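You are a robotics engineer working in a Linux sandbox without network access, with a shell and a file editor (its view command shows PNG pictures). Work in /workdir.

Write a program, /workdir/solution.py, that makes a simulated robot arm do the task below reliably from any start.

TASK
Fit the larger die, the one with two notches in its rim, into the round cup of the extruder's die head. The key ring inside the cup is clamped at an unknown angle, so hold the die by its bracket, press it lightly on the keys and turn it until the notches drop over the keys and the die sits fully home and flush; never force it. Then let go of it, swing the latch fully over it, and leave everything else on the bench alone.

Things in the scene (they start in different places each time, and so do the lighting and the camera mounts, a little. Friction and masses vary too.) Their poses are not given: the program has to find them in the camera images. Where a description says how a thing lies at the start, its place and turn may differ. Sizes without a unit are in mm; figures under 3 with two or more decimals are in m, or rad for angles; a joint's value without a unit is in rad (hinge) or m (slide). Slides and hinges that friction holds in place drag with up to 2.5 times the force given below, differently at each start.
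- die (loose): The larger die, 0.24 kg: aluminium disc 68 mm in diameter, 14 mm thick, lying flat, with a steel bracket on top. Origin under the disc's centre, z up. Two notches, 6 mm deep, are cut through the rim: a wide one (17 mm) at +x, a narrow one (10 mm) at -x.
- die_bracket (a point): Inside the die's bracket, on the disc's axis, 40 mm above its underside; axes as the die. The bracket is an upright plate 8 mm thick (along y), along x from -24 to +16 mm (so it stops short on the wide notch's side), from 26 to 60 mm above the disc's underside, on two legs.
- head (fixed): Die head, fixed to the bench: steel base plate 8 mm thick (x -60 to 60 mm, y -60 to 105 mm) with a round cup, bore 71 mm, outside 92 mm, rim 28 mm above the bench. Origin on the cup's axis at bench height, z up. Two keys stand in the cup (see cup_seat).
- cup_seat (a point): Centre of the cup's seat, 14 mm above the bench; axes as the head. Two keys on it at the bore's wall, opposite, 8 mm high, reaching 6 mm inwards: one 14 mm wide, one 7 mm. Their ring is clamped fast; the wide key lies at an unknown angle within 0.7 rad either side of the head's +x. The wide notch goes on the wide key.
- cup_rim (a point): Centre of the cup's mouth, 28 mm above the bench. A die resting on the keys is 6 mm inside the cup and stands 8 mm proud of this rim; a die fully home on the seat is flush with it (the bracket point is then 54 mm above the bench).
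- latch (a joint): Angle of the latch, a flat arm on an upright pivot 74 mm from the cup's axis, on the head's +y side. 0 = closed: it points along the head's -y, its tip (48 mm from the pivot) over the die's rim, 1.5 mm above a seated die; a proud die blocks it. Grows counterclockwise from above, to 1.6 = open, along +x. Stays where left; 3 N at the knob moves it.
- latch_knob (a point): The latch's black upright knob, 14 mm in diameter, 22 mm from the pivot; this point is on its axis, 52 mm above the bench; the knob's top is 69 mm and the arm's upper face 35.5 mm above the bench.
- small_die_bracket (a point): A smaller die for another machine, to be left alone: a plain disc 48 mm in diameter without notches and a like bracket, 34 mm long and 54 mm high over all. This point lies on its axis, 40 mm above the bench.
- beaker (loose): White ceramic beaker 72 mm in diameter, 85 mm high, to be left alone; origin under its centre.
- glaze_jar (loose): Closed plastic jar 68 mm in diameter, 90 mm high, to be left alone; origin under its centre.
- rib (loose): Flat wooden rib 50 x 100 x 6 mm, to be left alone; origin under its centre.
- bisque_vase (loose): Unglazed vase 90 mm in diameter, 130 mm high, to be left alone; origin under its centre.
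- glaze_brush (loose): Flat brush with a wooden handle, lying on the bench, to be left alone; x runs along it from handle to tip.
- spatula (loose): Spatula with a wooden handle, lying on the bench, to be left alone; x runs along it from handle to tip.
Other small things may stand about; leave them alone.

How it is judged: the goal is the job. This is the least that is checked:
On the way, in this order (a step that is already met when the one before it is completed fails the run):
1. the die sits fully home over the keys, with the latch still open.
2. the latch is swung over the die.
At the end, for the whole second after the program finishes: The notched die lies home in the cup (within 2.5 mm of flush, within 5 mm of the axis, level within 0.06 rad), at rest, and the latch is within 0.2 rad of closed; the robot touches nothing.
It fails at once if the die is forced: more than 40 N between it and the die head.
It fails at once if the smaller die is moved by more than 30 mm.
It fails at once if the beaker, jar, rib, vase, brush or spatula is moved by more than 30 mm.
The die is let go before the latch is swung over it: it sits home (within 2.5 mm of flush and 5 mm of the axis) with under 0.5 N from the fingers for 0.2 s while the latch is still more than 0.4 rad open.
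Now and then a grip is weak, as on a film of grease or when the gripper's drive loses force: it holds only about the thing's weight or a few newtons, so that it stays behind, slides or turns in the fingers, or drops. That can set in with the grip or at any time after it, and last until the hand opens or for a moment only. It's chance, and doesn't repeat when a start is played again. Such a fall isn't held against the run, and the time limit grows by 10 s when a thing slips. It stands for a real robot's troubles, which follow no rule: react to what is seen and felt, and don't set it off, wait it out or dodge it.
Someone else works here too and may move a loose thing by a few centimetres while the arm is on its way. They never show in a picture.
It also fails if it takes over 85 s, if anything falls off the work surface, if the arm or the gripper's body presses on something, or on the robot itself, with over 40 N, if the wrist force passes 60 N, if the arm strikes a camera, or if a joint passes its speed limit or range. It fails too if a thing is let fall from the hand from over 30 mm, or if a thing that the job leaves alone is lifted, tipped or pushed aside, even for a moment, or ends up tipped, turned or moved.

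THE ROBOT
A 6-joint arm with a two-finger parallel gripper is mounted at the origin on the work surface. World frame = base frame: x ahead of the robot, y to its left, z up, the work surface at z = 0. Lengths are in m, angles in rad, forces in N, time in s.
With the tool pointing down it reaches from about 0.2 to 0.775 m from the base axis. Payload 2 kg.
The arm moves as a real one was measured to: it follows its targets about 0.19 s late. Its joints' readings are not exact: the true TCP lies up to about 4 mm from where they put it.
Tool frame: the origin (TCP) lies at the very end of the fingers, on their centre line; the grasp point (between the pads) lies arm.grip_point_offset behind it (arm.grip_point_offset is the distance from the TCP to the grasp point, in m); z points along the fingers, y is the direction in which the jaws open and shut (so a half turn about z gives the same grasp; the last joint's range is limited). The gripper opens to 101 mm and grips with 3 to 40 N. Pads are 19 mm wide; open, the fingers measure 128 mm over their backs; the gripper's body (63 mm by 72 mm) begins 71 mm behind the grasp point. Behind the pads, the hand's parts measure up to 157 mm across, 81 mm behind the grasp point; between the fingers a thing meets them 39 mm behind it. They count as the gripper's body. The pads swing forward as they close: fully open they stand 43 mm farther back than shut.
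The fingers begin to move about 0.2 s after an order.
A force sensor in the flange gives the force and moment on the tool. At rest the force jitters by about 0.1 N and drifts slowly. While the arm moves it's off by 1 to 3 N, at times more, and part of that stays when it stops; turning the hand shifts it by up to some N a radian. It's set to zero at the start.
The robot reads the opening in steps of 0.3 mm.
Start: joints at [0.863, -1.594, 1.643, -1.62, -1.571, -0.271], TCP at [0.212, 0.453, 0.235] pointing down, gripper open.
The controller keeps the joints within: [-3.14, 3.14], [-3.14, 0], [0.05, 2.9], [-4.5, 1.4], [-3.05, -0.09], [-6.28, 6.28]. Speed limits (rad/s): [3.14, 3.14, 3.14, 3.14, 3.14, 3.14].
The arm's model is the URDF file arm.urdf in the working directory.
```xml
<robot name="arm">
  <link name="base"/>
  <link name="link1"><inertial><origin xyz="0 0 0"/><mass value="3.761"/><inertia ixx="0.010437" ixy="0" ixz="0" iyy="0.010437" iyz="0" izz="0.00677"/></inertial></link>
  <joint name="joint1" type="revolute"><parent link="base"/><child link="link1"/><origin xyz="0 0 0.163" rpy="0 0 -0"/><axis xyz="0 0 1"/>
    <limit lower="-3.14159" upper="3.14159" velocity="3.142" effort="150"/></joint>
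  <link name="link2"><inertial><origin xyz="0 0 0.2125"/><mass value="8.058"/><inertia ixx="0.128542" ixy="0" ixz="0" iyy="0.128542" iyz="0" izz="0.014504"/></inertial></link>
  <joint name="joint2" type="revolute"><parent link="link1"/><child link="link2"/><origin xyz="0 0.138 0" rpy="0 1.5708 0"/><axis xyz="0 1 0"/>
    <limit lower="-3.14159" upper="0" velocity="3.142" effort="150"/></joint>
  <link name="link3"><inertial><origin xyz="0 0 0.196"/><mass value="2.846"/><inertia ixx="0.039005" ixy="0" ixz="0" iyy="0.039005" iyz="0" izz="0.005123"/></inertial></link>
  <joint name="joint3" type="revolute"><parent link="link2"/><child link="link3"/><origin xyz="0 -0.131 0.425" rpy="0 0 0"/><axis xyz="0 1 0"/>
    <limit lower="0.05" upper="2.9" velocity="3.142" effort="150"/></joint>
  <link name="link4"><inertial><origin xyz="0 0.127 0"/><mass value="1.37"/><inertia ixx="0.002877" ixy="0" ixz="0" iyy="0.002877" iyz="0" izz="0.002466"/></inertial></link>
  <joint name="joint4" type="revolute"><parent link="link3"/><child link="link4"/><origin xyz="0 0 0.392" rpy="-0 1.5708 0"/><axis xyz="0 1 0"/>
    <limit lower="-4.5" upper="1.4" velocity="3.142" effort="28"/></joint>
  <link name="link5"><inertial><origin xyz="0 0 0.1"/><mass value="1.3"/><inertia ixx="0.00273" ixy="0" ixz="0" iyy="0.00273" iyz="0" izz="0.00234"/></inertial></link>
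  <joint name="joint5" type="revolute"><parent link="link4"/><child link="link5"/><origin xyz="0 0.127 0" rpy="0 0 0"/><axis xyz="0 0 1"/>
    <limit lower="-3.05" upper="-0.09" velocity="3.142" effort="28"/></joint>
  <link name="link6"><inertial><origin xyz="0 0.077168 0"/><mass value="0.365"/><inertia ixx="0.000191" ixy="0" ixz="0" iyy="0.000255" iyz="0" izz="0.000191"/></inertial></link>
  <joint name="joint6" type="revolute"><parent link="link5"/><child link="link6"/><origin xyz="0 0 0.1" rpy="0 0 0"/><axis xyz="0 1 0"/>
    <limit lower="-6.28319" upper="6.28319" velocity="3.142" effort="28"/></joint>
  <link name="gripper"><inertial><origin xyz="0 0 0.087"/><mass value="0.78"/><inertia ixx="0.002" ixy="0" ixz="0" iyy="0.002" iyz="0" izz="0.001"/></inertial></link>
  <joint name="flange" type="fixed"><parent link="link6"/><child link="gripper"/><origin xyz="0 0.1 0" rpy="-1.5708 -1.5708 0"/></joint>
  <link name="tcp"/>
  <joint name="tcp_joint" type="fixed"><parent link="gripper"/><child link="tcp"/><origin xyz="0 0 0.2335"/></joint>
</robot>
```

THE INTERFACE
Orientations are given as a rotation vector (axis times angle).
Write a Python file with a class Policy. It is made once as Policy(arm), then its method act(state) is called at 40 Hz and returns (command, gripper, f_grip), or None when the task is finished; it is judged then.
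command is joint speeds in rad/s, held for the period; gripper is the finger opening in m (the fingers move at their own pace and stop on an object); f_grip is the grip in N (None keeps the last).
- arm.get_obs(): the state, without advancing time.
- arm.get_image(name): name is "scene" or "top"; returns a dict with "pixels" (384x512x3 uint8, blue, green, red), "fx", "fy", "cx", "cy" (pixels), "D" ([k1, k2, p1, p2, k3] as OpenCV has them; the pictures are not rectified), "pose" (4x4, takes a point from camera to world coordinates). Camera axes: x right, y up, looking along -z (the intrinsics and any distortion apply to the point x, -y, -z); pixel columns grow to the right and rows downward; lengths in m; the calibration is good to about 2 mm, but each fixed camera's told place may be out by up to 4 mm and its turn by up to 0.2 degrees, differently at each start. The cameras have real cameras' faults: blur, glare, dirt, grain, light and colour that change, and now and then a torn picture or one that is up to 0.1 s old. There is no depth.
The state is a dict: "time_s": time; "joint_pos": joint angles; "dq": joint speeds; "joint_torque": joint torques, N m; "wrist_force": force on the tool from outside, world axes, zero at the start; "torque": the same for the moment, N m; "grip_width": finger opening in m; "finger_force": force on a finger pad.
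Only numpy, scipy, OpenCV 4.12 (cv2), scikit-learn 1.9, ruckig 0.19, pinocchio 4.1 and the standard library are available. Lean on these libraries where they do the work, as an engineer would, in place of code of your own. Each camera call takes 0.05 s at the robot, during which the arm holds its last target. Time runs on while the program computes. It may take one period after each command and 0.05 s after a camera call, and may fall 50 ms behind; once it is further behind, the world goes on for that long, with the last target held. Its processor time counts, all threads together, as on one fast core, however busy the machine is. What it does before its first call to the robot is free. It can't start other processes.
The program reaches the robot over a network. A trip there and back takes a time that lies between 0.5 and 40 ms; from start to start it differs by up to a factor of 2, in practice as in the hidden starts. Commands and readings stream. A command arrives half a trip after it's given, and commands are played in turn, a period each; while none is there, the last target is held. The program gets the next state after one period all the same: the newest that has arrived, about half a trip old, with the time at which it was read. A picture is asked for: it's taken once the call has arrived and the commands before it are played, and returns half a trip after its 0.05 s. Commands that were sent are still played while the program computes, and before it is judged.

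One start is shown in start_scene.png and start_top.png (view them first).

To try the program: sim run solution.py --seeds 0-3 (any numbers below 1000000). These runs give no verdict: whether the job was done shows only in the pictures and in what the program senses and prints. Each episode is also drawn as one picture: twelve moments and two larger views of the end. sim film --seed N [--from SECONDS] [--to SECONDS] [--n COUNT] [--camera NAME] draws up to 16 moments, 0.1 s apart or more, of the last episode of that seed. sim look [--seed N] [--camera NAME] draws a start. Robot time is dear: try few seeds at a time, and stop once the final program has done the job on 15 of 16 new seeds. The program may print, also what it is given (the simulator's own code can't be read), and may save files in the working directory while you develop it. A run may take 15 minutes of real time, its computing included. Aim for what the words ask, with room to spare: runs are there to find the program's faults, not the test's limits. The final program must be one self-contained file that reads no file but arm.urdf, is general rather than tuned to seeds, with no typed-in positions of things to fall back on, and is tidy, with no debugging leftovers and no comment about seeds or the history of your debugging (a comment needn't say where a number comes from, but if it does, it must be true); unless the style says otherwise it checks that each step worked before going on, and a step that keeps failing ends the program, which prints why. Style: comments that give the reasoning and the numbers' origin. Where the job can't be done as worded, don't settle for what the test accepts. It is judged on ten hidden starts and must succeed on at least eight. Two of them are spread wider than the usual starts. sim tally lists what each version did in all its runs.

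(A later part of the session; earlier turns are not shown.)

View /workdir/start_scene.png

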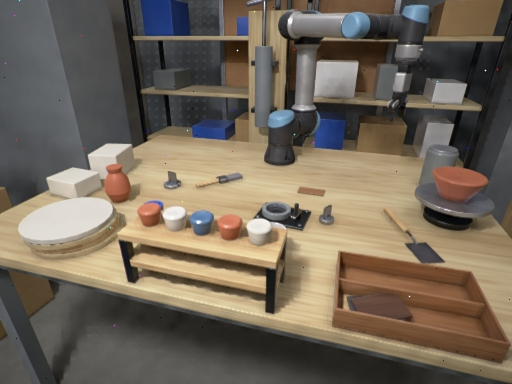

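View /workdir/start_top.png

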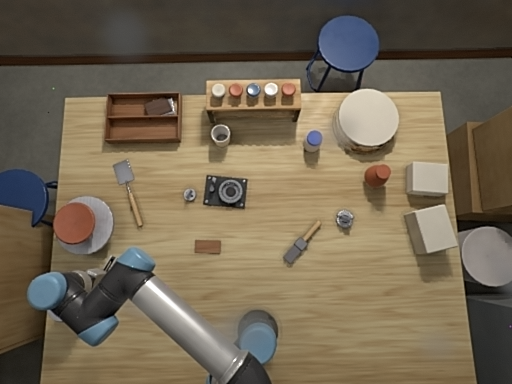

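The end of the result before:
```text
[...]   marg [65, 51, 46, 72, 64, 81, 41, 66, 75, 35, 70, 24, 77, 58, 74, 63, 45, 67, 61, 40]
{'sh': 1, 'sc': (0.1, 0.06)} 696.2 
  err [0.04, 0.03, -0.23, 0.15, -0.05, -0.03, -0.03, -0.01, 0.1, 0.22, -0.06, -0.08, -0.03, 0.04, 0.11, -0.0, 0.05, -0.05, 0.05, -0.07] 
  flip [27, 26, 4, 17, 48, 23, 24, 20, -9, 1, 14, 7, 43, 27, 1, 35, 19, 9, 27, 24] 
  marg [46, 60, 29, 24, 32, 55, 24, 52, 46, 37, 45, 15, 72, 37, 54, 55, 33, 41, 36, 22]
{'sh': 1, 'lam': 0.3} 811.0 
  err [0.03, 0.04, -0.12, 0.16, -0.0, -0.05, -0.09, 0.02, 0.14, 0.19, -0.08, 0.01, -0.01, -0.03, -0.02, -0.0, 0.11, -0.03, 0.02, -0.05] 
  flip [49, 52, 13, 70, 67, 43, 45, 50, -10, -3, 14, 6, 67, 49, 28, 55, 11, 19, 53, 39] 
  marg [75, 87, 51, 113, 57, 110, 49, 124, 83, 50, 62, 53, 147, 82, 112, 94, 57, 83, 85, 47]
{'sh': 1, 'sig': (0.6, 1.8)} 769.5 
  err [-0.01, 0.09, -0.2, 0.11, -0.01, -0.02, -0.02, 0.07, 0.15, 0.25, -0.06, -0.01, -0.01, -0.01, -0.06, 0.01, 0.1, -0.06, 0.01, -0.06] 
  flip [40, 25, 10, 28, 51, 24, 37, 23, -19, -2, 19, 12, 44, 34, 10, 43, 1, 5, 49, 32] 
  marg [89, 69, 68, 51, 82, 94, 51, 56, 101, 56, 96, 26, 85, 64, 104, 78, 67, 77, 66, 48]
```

```bash
cd /workdir; cat > ex1.py <<'E'
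import numpy as np, pinocchio as pin, pickle, ruckig
DT=.025
def Rt(y): c,s=np.cos(y),np.sin(y);return np.array([[c,s,0],[s,-c,0],[0,0,-1]])
class Policy:
    def __init__(s,arm):
        s.arm=arm;s.m=pin.buildModelFromUrdf('arm.urdf');s.d=s.m.createData();s.f=s.m.getFrameId('tcp');s.g=None;s.log=[];s.w=.1;s.F=40;s.tag=''
    def fk(s,q):
        pin.framesForwardKinematics(s.m,s.d,q);T=s.d.oMf[s.f];return T.translation.copy(),T.rotation.copy()
    def act(s,st):
        s.st=st
        if s.g is None:
            s.q=st['joint_pos'].copy();p,R=s.fk(s.q);s.x=np.r_[p,np.arctan2(R[1,0],R[0,0])];print(s.x);s.g=s.run()
        try: next(s.g)
        except StopIteration:
            pickle.dump(s.log,open('data/ex1.pkl','wb'));return None
        q=s.q.copy()
        for i in range(2):
            p,R=s.fk(q);J=pin.computeFrameJacobian(s.m,s.d,q,s.f,pin.LOCAL_WORLD_ALIGNED)
            q+=np.linalg.solve(J,np.r_[s.x[:3]-p,pin.log3(Rt(s.x[3])@R.T)])
        v=(q-s.q)/DT;s.q=q
        p,R=s.fk(st['joint_pos'])
        s.log.append(dict(st,tag=s.tag,x=s.x.copy(),p=np.r_[p,np.arctan2(R[1,0],R[0,0])],qc=q.copy(),w=s.w))
        return v,s.w,s.F
    def wait(s,t):
        for i in range(int(t/DT)): yield
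    def go(s,x,v=.4,a=1.):
        o=ruckig.Ruckig(4);i=ruckig.InputParameter(4);i.current_position=list(s.x);i.target_position=list(x);i.max_velocity=[v]*3+[1.5];i.max_acceleration=[a]*3+[5];i.max_jerk=[8]*3+[40];i.synchronization=ruckig.Synchronization.Phase
        T=ruckig.Trajectory(4);o.calculate(i,T)
        for t in np.arange(DT,T.duration+DT,DT):
            s.x=np.array(T.at_time(min(t,T.duration))[0]);yield
    def touch(s,d,v,lim,thr=4):
        yield from s.wait(.5);f0=s.st['wrist_force'].copy();d=np.array(d,float)
        for k in range(int(lim/v/DT)):
            if -(s.st['wrist_force']-f0)@d>thr: break
            s.x[:3]+=d*v*DT;yield
        yield from s.wait(1)
    def run(s):
        D=np.array([.552,-.338]);y=-.06;H=np.array([.645,-.0998]);hy=-.2958
        s.w=.045;s.tag='go'
        yield from s.go([*D,.2,y]);yield from s.go([*D,.08,y]);yield from s.go([*D,.03,y],.1)
        yield from s.wait(.5);s.tag='grip';s.w=0
        yield from s.wait(2);s.tag='lift'
        yield from s.go([*D,.034,y],.1);s.tag='press'
        yield from s.touch([0,0,-1],.004,.008);s.tag='carry'
        yield from s.go([*D,.08,y],.2);yield from s.wait(.6)
        a=hy+np.pi+.5;n=np.array([np.cos(a),np.sin(a)]);P=H+n*.094
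        yield from s.go([*P,.08,hy]);yield from s.go([*P,.047,hy],.1)
        for v in (.005,.01):
            s.tag='side%g'%v
            yield from s.touch([*-n,0],v,.028,3)
            yield from s.go(s.x+[*n*.006,0,0],.05)
        s.tag='turn'
        yield from s.go([*P,.047,hy],.1);yield from s.wait(.5)
        for k in range(120): s.x[3]+=.3*DT;yield
        yield from s.wait(.5);s.tag='back'
        yield from s.go([*P,.08,hy],.1);yield from s.go([*D,.08,y]);yield from s.go([*D,.032,y],.1);yield from s.wait(.3);s.tag='open';s.w=.04
        yield from s.wait(1.5)
E
sim run ex1.py --seeds 0; cat > pl.py <<'E'
import numpy as np,cv2
def plot(t,rows,fn,tags=None,W=1500,H=170):
    im=np.full((H*len(rows),W,3),255,'u1');X=((t-t[0])/(t[-1]-t[0])*(W-60)+55).astype(int)
    for k,(name,Y) in enumerate(rows):
        Y=np.array(Y,float).reshape(len(t),-1);lo,hi=Y.min(),Y.max()+1e-9
        for v in np.linspace(lo,hi,5):
            y=int(k*H+H-10-(v-lo)/(hi-lo)*(H-25));cv2.line(im,(55,y),(W,y),(225,)*3);cv2.putText(im,'%.3g'%v,(0,y+3),0,.38,(0,0,0))
        for j in range(Y.shape[1]):
            cv2.polylines(im,[np.c_[X,k*H+H-10-(Y[:,j]-lo)/(hi-lo)*(H-25)].astype('i4')],0,[(0,0,220),(0,150,0),(220,0,0),(0,0,0)][j%4],1,16)
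        cv2.putText(im,name,(60,k*H+12),0,.45,(0,0,0))
    st=1 if t[-1]-t[0]<30 else 5
    for s in range(int(t[0])+1,int(t[-1])+1):
        if s%st==0: x=int((s-t[0])/(t[-1]-t[0])*(W-60)+55);cv2.putText(im,str(s),(x,im.shape[0]-1),0,.35,(0,0,0));im[::6,x]=150
    cv2.imwrite(fn,im)
E
python - <<'E'
import pickle;from pl import *
L=pickle.load(open('data/ex1.pkl','rb'));g=lambda k:np.array([l[k] for l in L]);t=g('time_s')
plot(t,[('x',g('x')[:,:3]),('F',g('wrist_force')),('T',g('torque')),('err mm',np.clip((g('x')-g('p'))[:,:3]*1e3,-3,3)),('w',g('grip_width')),('ff',g('finger_force'))],'/tmp/p.png')
for i,l in enumerate(L):
    if i and l['tag']!=L[i-1]['tag']: print(l['tag'],l['time_s'])
E
```

View /tmp/p.png

```text
seed 0: stopped at 30.98 s: the force at the wrist passed 60 N (30.98 s)
  peaks (forces smoothed over 0.04 s; joint_speed as a share of its limit): {'wrist_N': 62.26, 'joint_speed': 0.46}
  printed:
    [0.21150959 0.45304749 0.23498283 1.13400367]
seed 0 drawn, picture: /workdir/pics/film_21_0.png
1 run
Traceback (most recent call last):
  File "<stdin>", line 2, in <module>
FileNotFoundError: [Errno 2] No such file or directory: 'data/ex1.pkl'
```

```text
The path /tmp/p.png does not exist. Please provide a valid path.
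```

View /workdir/pics/film_21_0.png

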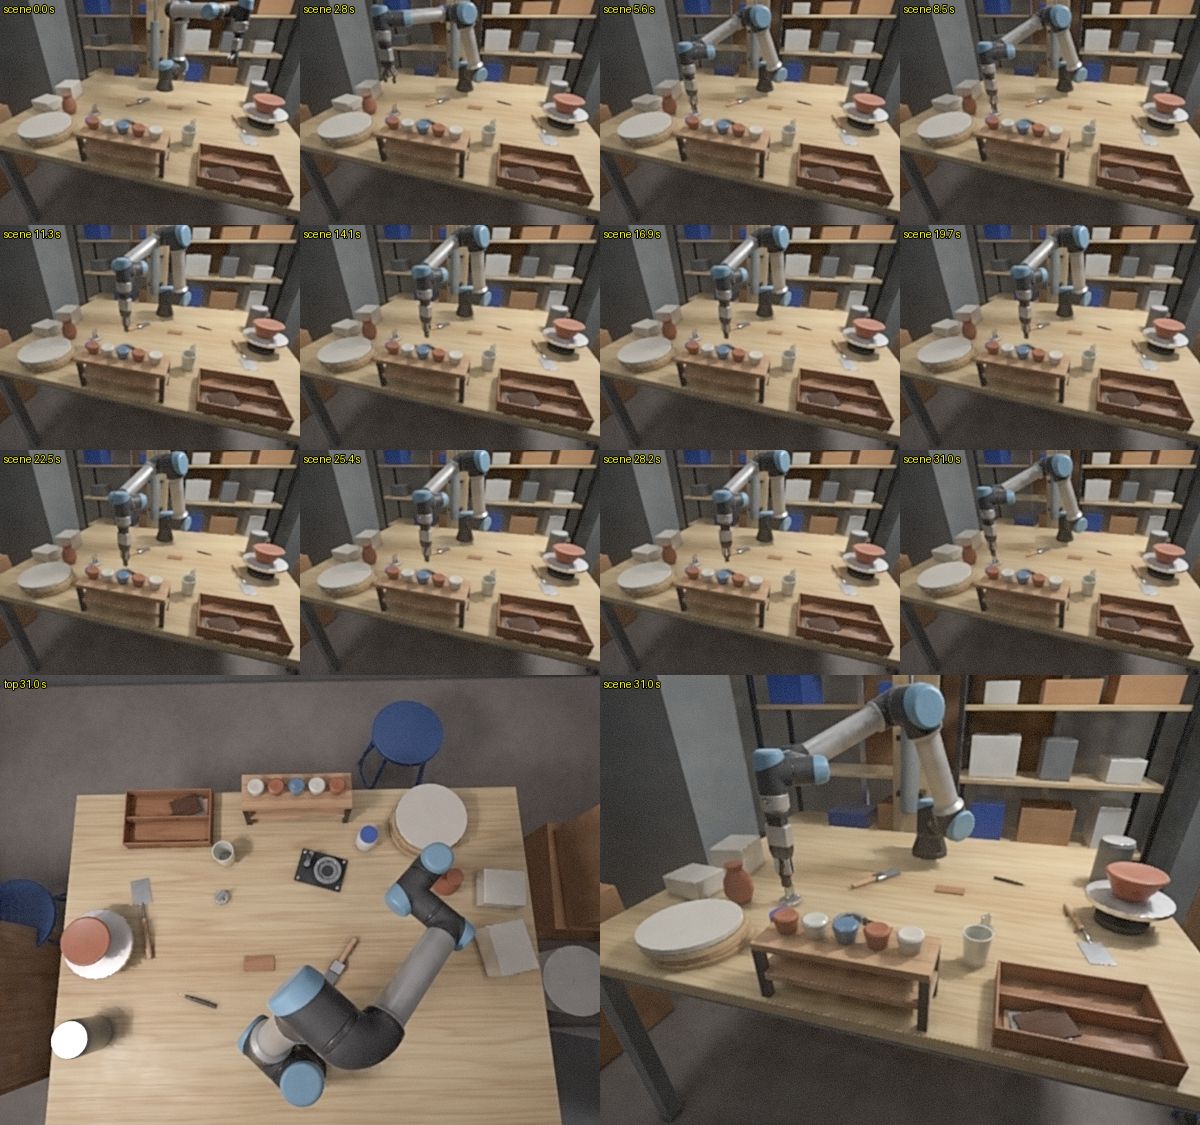

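```bash
cd /workdir; sim film --seed 0 --from 2 --to 10 --n 8 --camera scene
```

```text
picture: /workdir/pics/part_0_0.png
```

View /workdir/pics/part_0_0.png

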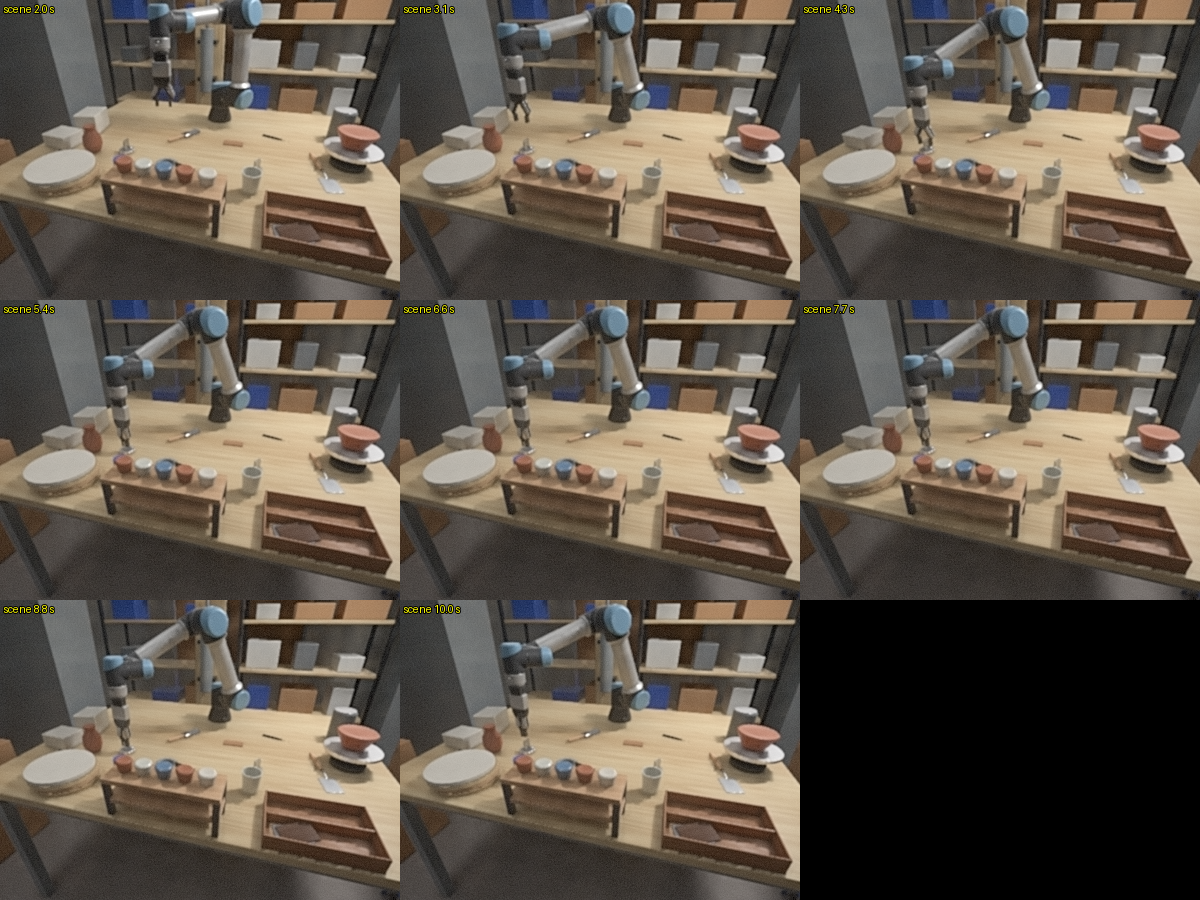

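```bash
cd /workdir; python - <<'E'
t=open('ex1.py').read()
t=t.replace("yield from s.wait(.6)\n","yield from s.wait(.6)\n        if s.st['grip_width']<.005: return\n")
t=t.replace("s.tag='back'\n","s.tag='back'\n        pickle.dump(s.log,open('data/ex1.pkl','wb'))\n        if s.st['grip_width']<.005: return\n").replace("[*D,.032,y]","[*D,.034,y]")
open('ex1.py','w').write(t)
E
sim run ex1.py --seeds 0; cat > p1.py <<'E'
import pickle;from pl import *
L=pickle.load(open('data/ex1.pkl','rb'));g=lambda k:np.array([l[k] for l in L]);t=g('time_s')
plot(t,[('x',g('x')[:,:3]),('F',g('wrist_force')),('T',g('torque')),('err mm',np.clip((g('x')-g('p'))[:,:3]*1e3,-3,3)),('w',g('grip_width')),('ff',g('finger_force'))],'/tmp/p.png')
for i,l in enumerate(L):
    if i and l['tag']!=L[i-1]['tag']: print(l['tag'],l['time_s'])
E
python p1.py
```

View /tmp/p.png

```text
seed 0: ran (29.49 s)
  peaks (forces smoothed over 0.04 s; joint_speed as a share of its limit): {'wrist_N': 12.28, 'joint_speed': 0.46}
  printed:
    [0.21150959 0.45304749 0.23498283 1.13400367]
seed 0 drawn, picture: /workdir/pics/film_22_0.png
1 run
grip 4.5833
lift 6.5833
press 6.8583
carry 9.4083
side0.005 12.2333
side0.01 16.7583
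turn 19.2583
back 23.5833
open 26.6583
```

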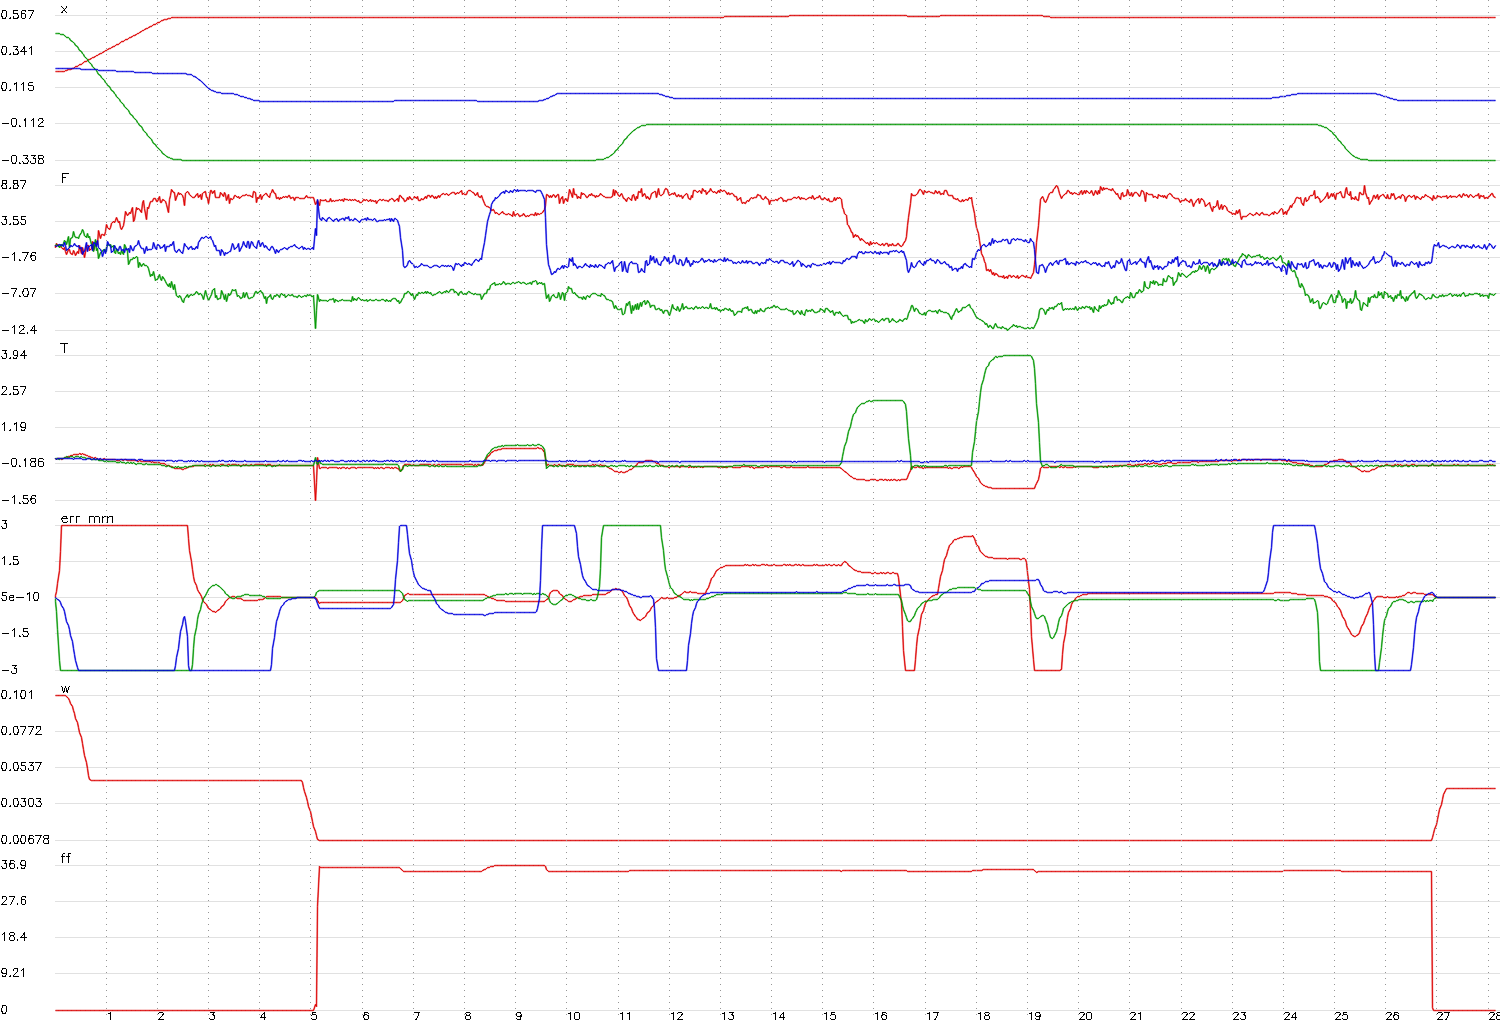

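```bash
cd /workdir; python - <<'E'
import pickle;from pl import *
np.set_printoptions(precision=3,suppress=True,linewidth=200)
L=pickle.load(open('data/ex1.pkl','rb'));g=lambda k:np.array([l[k] for l in L]);t=g('time_s')
x,p,F,T=g('x'),g('p'),g('wrist_force'),g('torque')
for a,b in [(8,9.7),(15.1,16),(17.7,18.6)]:
    for i in np.where((t>a)&(t<b))[0][::2]: print('%.2f'%t[i],x[i,:3]*1e3,p[i,:3]*1e3,F[i],T[i],L[i]['grip_width'],round(L[i]['finger_force'],1))
    print()
m=t>12.3
plot(t[m],[('Fz',F[m,2]),('Txy',np.clip(T[m,:2],-.6,.3)),('Tz',T[m,2]),('jt6',g('joint_torque')[m,5]),('jt5',g('joint_torque')[m,3:5]),('yaw',np.c_[x[m,3],p[m,3]])],'/tmp/p.png')
E
```

View /tmp/p.png

```text
8.01 [ 552.  -338.    31.3] [ 551.868 -337.867   32.003] [ 7.459 -7.062 -2.503] [-0.228 -0.276 -0.098] 0.00678 35.3
8.06 [ 552.  -338.    31.1] [ 551.868 -337.867   31.804] [ 7.922 -6.887 -2.845] [-0.223 -0.287 -0.104] 0.00678 35.3
8.11 [ 552.  -338.    30.9] [ 551.869 -337.867   31.606] [ 8.013 -6.871 -2.73 ] [-0.218 -0.293 -0.079] 0.00678 35.3
8.16 [ 552.  -338.    30.7] [ 551.869 -337.867   31.407] [ 7.7   -6.984 -2.582] [-0.233 -0.294 -0.098] 0.00678 35.3
8.21 [ 552.  -338.    30.5] [ 551.872 -337.865   31.208] [ 7.383 -6.998 -2.09 ] [-0.231 -0.279 -0.091] 0.00678 35.3
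8.26 [ 552.  -338.    30.3] [ 551.868 -337.866   31.005] [ 7.763 -7.173 -2.221] [-0.225 -0.275 -0.092] 0.00678 35.3
8.31 [ 552.  -338.    30.1] [ 551.868 -337.866   30.807] [ 6.968 -7.25  -1.957] [-0.243 -0.27  -0.084] 0.00678 35.3
8.36 [ 552.  -338.    29.9] [ 551.868 -337.866   30.608] [ 6.919 -7.67  -0.983] [-0.244 -0.201 -0.101] 0.00678 35.5
8.41 [ 552.  -338.    29.8] [ 551.909 -337.943   30.533] [ 5.914 -7.094  1.416] [-0.062  0.01  -0.059] 0.00678 35.8
8.46 [ 552.  -338.    29.8] [ 551.958 -337.995   30.49 ] [ 5.757 -6.383  3.493] [ 0.081  0.164 -0.073] 0.00678 36.1
8.51 [ 552.  -338.    29.8] [ 552.015 -338.033   30.455] [ 5.378 -5.841  5.047] [ 0.204  0.288 -0.086] 0.00678 36.4
8.56 [ 552.  -338.    29.8] [ 552.061 -338.077   30.443] [ 5.207 -5.572  6.649] [ 0.289  0.383 -0.076] 0.00678 36.6
8.61 [ 552.  -338.    29.8] [ 552.098 -338.101   30.432] [ 4.744 -5.862  7.054] [ 0.328  0.434 -0.068] 0.00678 36.7
8.66 [ 552.  -338.    29.8] [ 552.112 -338.125   30.422] [ 4.557 -5.666  7.162] [ 0.359  0.468 -0.067] 0.00678 36.8
8.71 [ 552.  -338.    29.8] [ 552.13  -338.132   30.424] [ 4.761 -5.785  7.645] [ 0.369  0.485 -0.078] 0.00678 36.8
8.76 [ 552.  -338.    29.8] [ 552.138 -338.14    30.42 ] [ 4.729 -5.325  7.856] [ 0.387  0.485 -0.08 ] 0.00678 36.8
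8.81 [ 552.  -338.    29.8] [ 552.146 -338.146   30.42 ] [ 4.617 -5.691  8.015] [ 0.387  0.505 -0.089] 0.00678 36.8
8.86 [ 552.  -338.    29.8] [ 552.148 -338.138   30.416] [ 4.679 -5.614  7.704] [ 0.405  0.493 -0.079] 0.00678 36.8
8.91 [ 552.  -338.    29.8] [ 552.145 -338.146   30.413] [ 4.545 -5.679  8.058] [ 0.394  0.51  -0.061] 0.00678 36.9
8.96 [ 552.  -338.    29.8] [ 552.152 -338.142   30.414] [ 4.918 -5.475  8.066] [ 0.387  0.522 -0.072] 0.00678 36.9
9.01 [ 552.  -338.    29.8] [ 552.145 -338.146   30.416] [ 4.528 -5.395  7.964] [ 0.394  0.509 -0.075] 0.00678 36.9
9.06 [ 552.  -338.    29.8] [ 552.152 -338.153   30.423] [ 4.519 -5.321  7.93 ] [ 0.403  0.521 -0.073] 0.00678 36.9
9.11 [ 552.  -338.    29.8] [ 552.155 -338.145   30.415] [ 4.399 -5.606  8.086] [ 0.407  0.517 -0.073] 0.00678 36.9
9.16 [ 552.  -338.    29.8] [ 552.152 -338.153   30.423] [ 4.678 -5.397  8.014] [ 0.4    0.508 -0.079] 0.00678 36.9
9.21 [ 552.  -338.    29.8] [ 552.155 -338.145   30.415] [ 4.311 -5.674  7.968] [ 0.404  0.51  -0.07 ] 0.00678 36.9
9.26 [ 552.  -338.    29.8] [ 552.151 -338.152   30.415] [ 4.29  -5.559  8.055] [ 0.397  0.517 -0.066] 0.00678 36.9
9.31 [ 552.  -338.    29.8] [ 552.155 -338.145   30.415] [ 4.573 -5.773  8.113] [ 0.401  0.523 -0.063] 0.00678 36.9
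9.36 [ 552.  -338.    29.8] [ 552.152 -338.148   30.415] [ 4.396 -5.301  7.866] [ 0.41   0.524 -0.065] 0.00678 36.9
9.41 [ 552.    -338.      29.821] [ 552.151 -338.152   30.415] [ 4.436 -5.346  8.071] [ 0.393  0.515 -0.073] 0.00678 36.9
9.46 [ 552.    -338.      30.362] [ 552.147 -338.147   30.41 ] [ 4.608 -5.42   8.034] [ 0.4    0.528 -0.068] 0.00678 36.9
9.51 [ 552.    -338.      32.404] [ 552.152 -338.142   30.414] [ 4.672 -5.403  7.762] [ 0.395  0.513 -0.066] 0.00678 36.9
9.56 [ 552.    -338.      36.779] [ 552.151 -338.141   30.438] [ 5.222 -5.637  6.721] [ 0.245  0.353 -0.07 ] 0.00678 36.7
9.61 [ 552.    -338.      43.434] [ 552.102 -338.093   30.533] [ 7.524 -7.738  0.075] [-0.252 -0.381 -0.071] 0.00678 35.7
9.66 [ 552.   -338.     51.49] [ 551.894 -337.886   30.973] [ 7.005 -8.165 -3.164] [-0.256 -0.248 -0.096] 0.00678 35.3

15.11 [ 564.704 -116.428   47.   ] [ 563.357 -116.591   46.779] [ 6.934 -9.549 -2.672] [-0.317 -0.247 -0.105] 0.00678 35.4
15.16 [ 564.948 -116.378   47.   ] [ 563.604 -116.537   46.778] [ 6.468 -9.763 -2.754] [-0.334 -0.242 -0.104] 0.00678 35.4
15.21 [ 565.193 -116.327   47.   ] [ 563.848 -116.488   46.781] [ 6.578 -9.96  -2.401] [-0.338 -0.257 -0.116] 0.00678 35.4
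15.26 [ 565.438 -116.276   47.   ] [ 564.094 -116.44    46.779] [ 6.609 -9.873 -2.436] [-0.332 -0.259 -0.104] 0.00678 35.4
15.31 [ 565.683 -116.225   47.   ] [ 564.336 -116.39    46.779] [ 6.89  -9.932 -2.535] [-0.339 -0.252 -0.104] 0.00678 35.4
15.36 [ 565.928 -116.175   47.   ] [ 564.585 -116.336   46.781] [  6.78  -10.108  -2.642] [-0.351 -0.157 -0.105] 0.00678 35.3
15.41 [ 566.173 -116.124   47.   ] [ 564.722 -116.313   46.744] [  5.312 -10.416  -2.234] [-0.439  0.293 -0.098] 0.00678 35.4
15.46 [ 566.295 -116.099   47.   ] [ 564.838 -116.29    46.698] [  4.399 -10.202  -1.847] [-0.523  0.648 -0.104] 0.00678 35.4
15.51 [ 566.295 -116.099   47.   ] [ 564.955 -116.274   46.646] [  2.921 -10.788  -2.024] [-0.595  1.032 -0.09 ] 0.00678 35.4
15.56 [ 566.295 -116.099   47.   ] [ 565.072 -116.261   46.607] [  1.904 -11.404  -1.555] [-0.679  1.408 -0.099] 0.00678 35.5
15.61 [ 566.295 -116.099   47.   ] [ 565.143 -116.249   46.557] [  1.226 -11.226  -1.553] [-0.731  1.691 -0.101] 0.00678 35.5
15.66 [ 566.295 -116.099   47.   ] [ 565.195 -116.243   46.523] [  1.389 -11.115  -1.874] [-0.765  1.87  -0.098] 0.00678 35.5
15.71 [ 566.295 -116.099   47.   ] [ 565.229 -116.241   46.502] [  1.073 -10.788  -0.951] [-0.773  2.008 -0.102] 0.00678 35.5
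15.76 [ 566.295 -116.099   47.   ] [ 565.252 -116.237   46.494] [  1.017 -10.988  -0.855] [-0.791  2.084 -0.088] 0.00678 35.5
15.81 [ 566.295 -116.099   47.   ] [ 565.263 -116.236   46.49 ] [  0.538 -11.478  -1.196] [-0.802  2.103 -0.103] 0.00678 35.5
15.86 [ 566.295 -116.099   47.   ] [ 565.268 -116.239   46.481] [  0.233 -11.128  -1.02 ] [-0.803  2.17  -0.099] 0.00678 35.6
15.91 [ 566.295 -116.099   47.   ] [ 565.273 -116.239   46.487] [  0.029 -10.658  -0.974] [-0.806  2.199 -0.089] 0.00678 35.6
15.96 [ 566.295 -116.099   47.   ] [ 565.283 -116.236   46.484] [  0.184 -11.046  -0.977] [-0.799  2.189 -0.087] 0.00678 35.5

17.71 [ 565.071 -116.352   47.   ] [ 562.588 -116.756   46.784] [ 6.506 -9.52  -3.134] [-0.304 -0.246 -0.101] 0.00678 35.3
17.76 [ 565.56  -116.251   47.   ] [ 563.054 -116.654   46.775] [ 6.486 -9.033 -2.733] [-0.297 -0.249 -0.106] 0.00678 35.3
17.81 [ 566.05  -116.149   47.   ] [ 563.538 -116.558   46.784] [ 6.782 -8.891 -2.897] [-0.304 -0.247 -0.102] 0.00678 35.3
17.86 [ 566.54  -116.048   47.   ] [ 564.021 -116.458   46.776] [ 7.022 -8.662 -3.255] [-0.298 -0.241 -0.097] 0.00678 35.3
17.91 [ 567.029 -115.947   47.   ] [ 564.502 -116.357   46.778] [ 7.062 -9.165 -3.193] [-0.313 -0.258 -0.103] 0.00678 35.3
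17.96 [ 567.274 -115.896   47.   ] [ 564.847 -116.303   46.737] [  4.724 -10.019  -2.053] [-0.505  0.654 -0.097] 0.00678 35.4
18.01 [ 567.274 -115.896   47.   ] [ 565.071 -116.256   46.642] [  2.628 -10.503  -1.039] [-0.671  1.403 -0.1  ] 0.00678 35.5
18.06 [ 567.274 -115.896   47.   ] [ 565.271 -116.228   46.534] [  0.661 -10.831  -0.752] [-0.826  2.189 -0.1  ] 0.00678 35.5
18.11 [ 567.274 -115.896   47.   ] [ 565.423 -116.204   46.441] [ -1.167 -11.023  -0.218] [-0.948  2.791 -0.089] 0.00678 35.6
18.16 [ 567.274 -115.896   47.   ] [ 565.52  -116.193   46.376] [ -2.322 -11.292   0.073] [-1.029  3.187 -0.084] 0.00678 35.6
18.21 [ 567.274 -115.896   47.   ] [ 565.58  -116.193   46.329] [ -3.71  -11.395  -0.131] [-1.067  3.463 -0.089] 0.00678 35.6
18.26 [ 567.274 -115.896   47.   ] [ 565.609 -116.187   46.302] [ -3.803 -11.794   0.418] [-1.099  3.647 -0.087] 0.00678 35.6
18.31 [ 567.274 -115.896   47.   ] [ 565.639 -116.186   46.294] [ -4.301 -12.096   0.965] [-1.111  3.78  -0.094] 0.00678 35.7
18.36 [ 567.274 -115.896   47.   ] [ 565.654 -116.192   46.286] [ -4.384 -11.801   0.713] [-1.11   3.838 -0.093] 0.00678 35.6
18.41 [ 567.274 -115.896   47.   ] [ 565.666 -116.191   46.292] [ -4.194 -12.057   0.381] [-1.142  3.835 -0.083] 0.00678 35.6
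18.46 [ 567.274 -115.896   47.   ] [ 565.666 -116.188   46.28 ] [ -4.581 -11.977   0.603] [-1.123  3.89  -0.083] 0.00678 35.6
18.51 [ 567.274 -115.896   47.   ] [ 565.676 -116.185   46.287] [ -4.663 -11.831   0.93 ] [-1.131  3.905 -0.087] 0.00678 35.6
18.56 [ 567.274 -115.896   47.   ] [ 565.67  -116.19    46.279] [ -4.834 -12.119   0.703] [-1.132  3.913 -0.092] 0.00678 35.7
```

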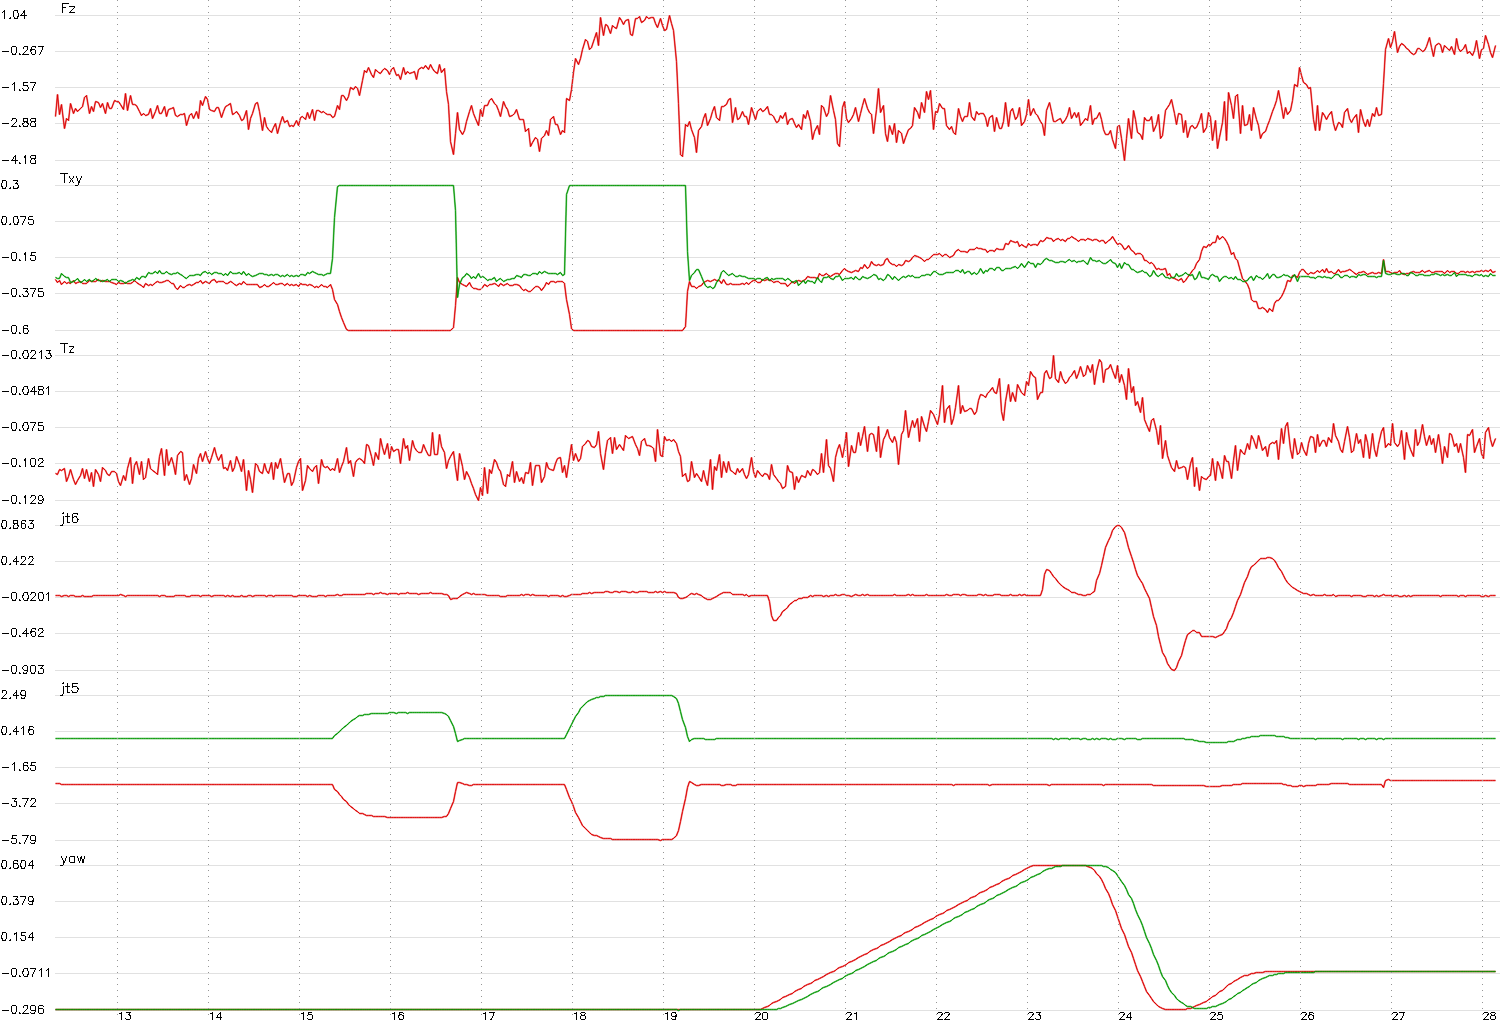

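```bash
cd /workdir; python - <<'E'
import pickle,pinocchio as pin;from pl import *
np.set_printoptions(precision=3,suppress=True,linewidth=200)
L=pickle.load(open('data/ex1.pkl','rb'));g=lambda k:np.array([l[k] for l in L]);t=g('time_s')
m=pin.buildModelFromUrdf('arm.urdf');d=m.createData();f=m.getFrameId('tcp')
W=[];R=[]
for l in L:
    q=l['joint_pos'];r=pin.computeGeneralizedGravity(m,d,q)-l['joint_torque'];R.append(r)
    W.append(np.linalg.solve(pin.computeFrameJacobian(m,d,q,f,pin.LOCAL_WORLD_ALIGNED).T,r))
W=np.array(W);R=np.array(R)
plot(t,[('Fxy',np.clip(W[:,:2],-4,4)),('Fz',np.clip(W[:,2],-5,5)),('Mxy',np.clip(W[:,3:5],-.4,.4)),('Mz',np.clip(W[:,5],-.1,.1)),('R',np.clip(R[:,:3],-3,3)),('wristFz',g('wrist_force')[:,2])],'/tmp/p.png')
for tt in (4.5,6.3,8,9.3,14,16.3,18.8,22,28): i=np.searchsorted(t,tt);print(tt,W[i-4:i].mean(0),W[i-8:i].std(0),R[i]/(L[i]['joint_pos']-L[i]['qc']))
E
```

View /tmp/p.png

```text
4.5 [-0.226  0.125 -0.492 -0.069 -0.122  0.001] [0.087 0.035 0.44  0.049 0.067 0.004] [-945.59  -632.316 -566.464   -3.07  2948.544  253.57 ]
6.3 [-0.394 -0.463  3.934  0.063 -0.098  0.003] [0.015 0.011 0.01  0.007 0.005 0.002] [6095.04  5996.664 5574.091 1186.168 1186.9   -984.96 ]
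8 [-0.132  0.086 -2.522 -0.022 -0.064  0.001] [0.011 0.008 0.016 0.008 0.005 0.003] [-1014.534 -1983.342 -1155.748   104.512  3533.751  -463.924]
9.3 [-2.738  1.839  7.803  0.038 -0.142  0.019] [0.017 0.013 0.015 0.008 0.009 0.004] [3693.252 6030.395 5598.988 1268.278  921.908 2735.209]
14 [-0.151  0.035 -2.53  -0.003 -0.067 -0.001] [0.016 0.007 0.011 0.005 0.008 0.004] [  -0.672 -622.44   337.05  -409.977 3325.105    1.171]
16.3 [-7.254 -1.361 -0.561 -0.011  0.052  0.026] [0.023 0.008 0.011 0.005 0.007 0.003] [6102.22  6173.008 6170.635 1208.419 1192.874  879.915]
18.8 [-12.178  -2.314   0.871  -0.013   0.136   0.049] [0.011 0.012 0.014 0.007 0.005 0.004] [6034.396 5957.189 6195.225 1206.174 1192.755 1837.488]
22 [-0.167  0.02  -2.529  0.007 -0.071  0.007] [0.018 0.012 0.009 0.007 0.009 0.003] [ 558.653 5978.573 6601.938 1181.46  2598.59    -0.126]
28 [-0.133  0.086 -0.05  -0.02  -0.048 -0.001] [0.018 0.008 0.009 0.004 0.007 0.001] [  425.439  1661.936 -5769.433   606.367  1913.484  1457.502]
```

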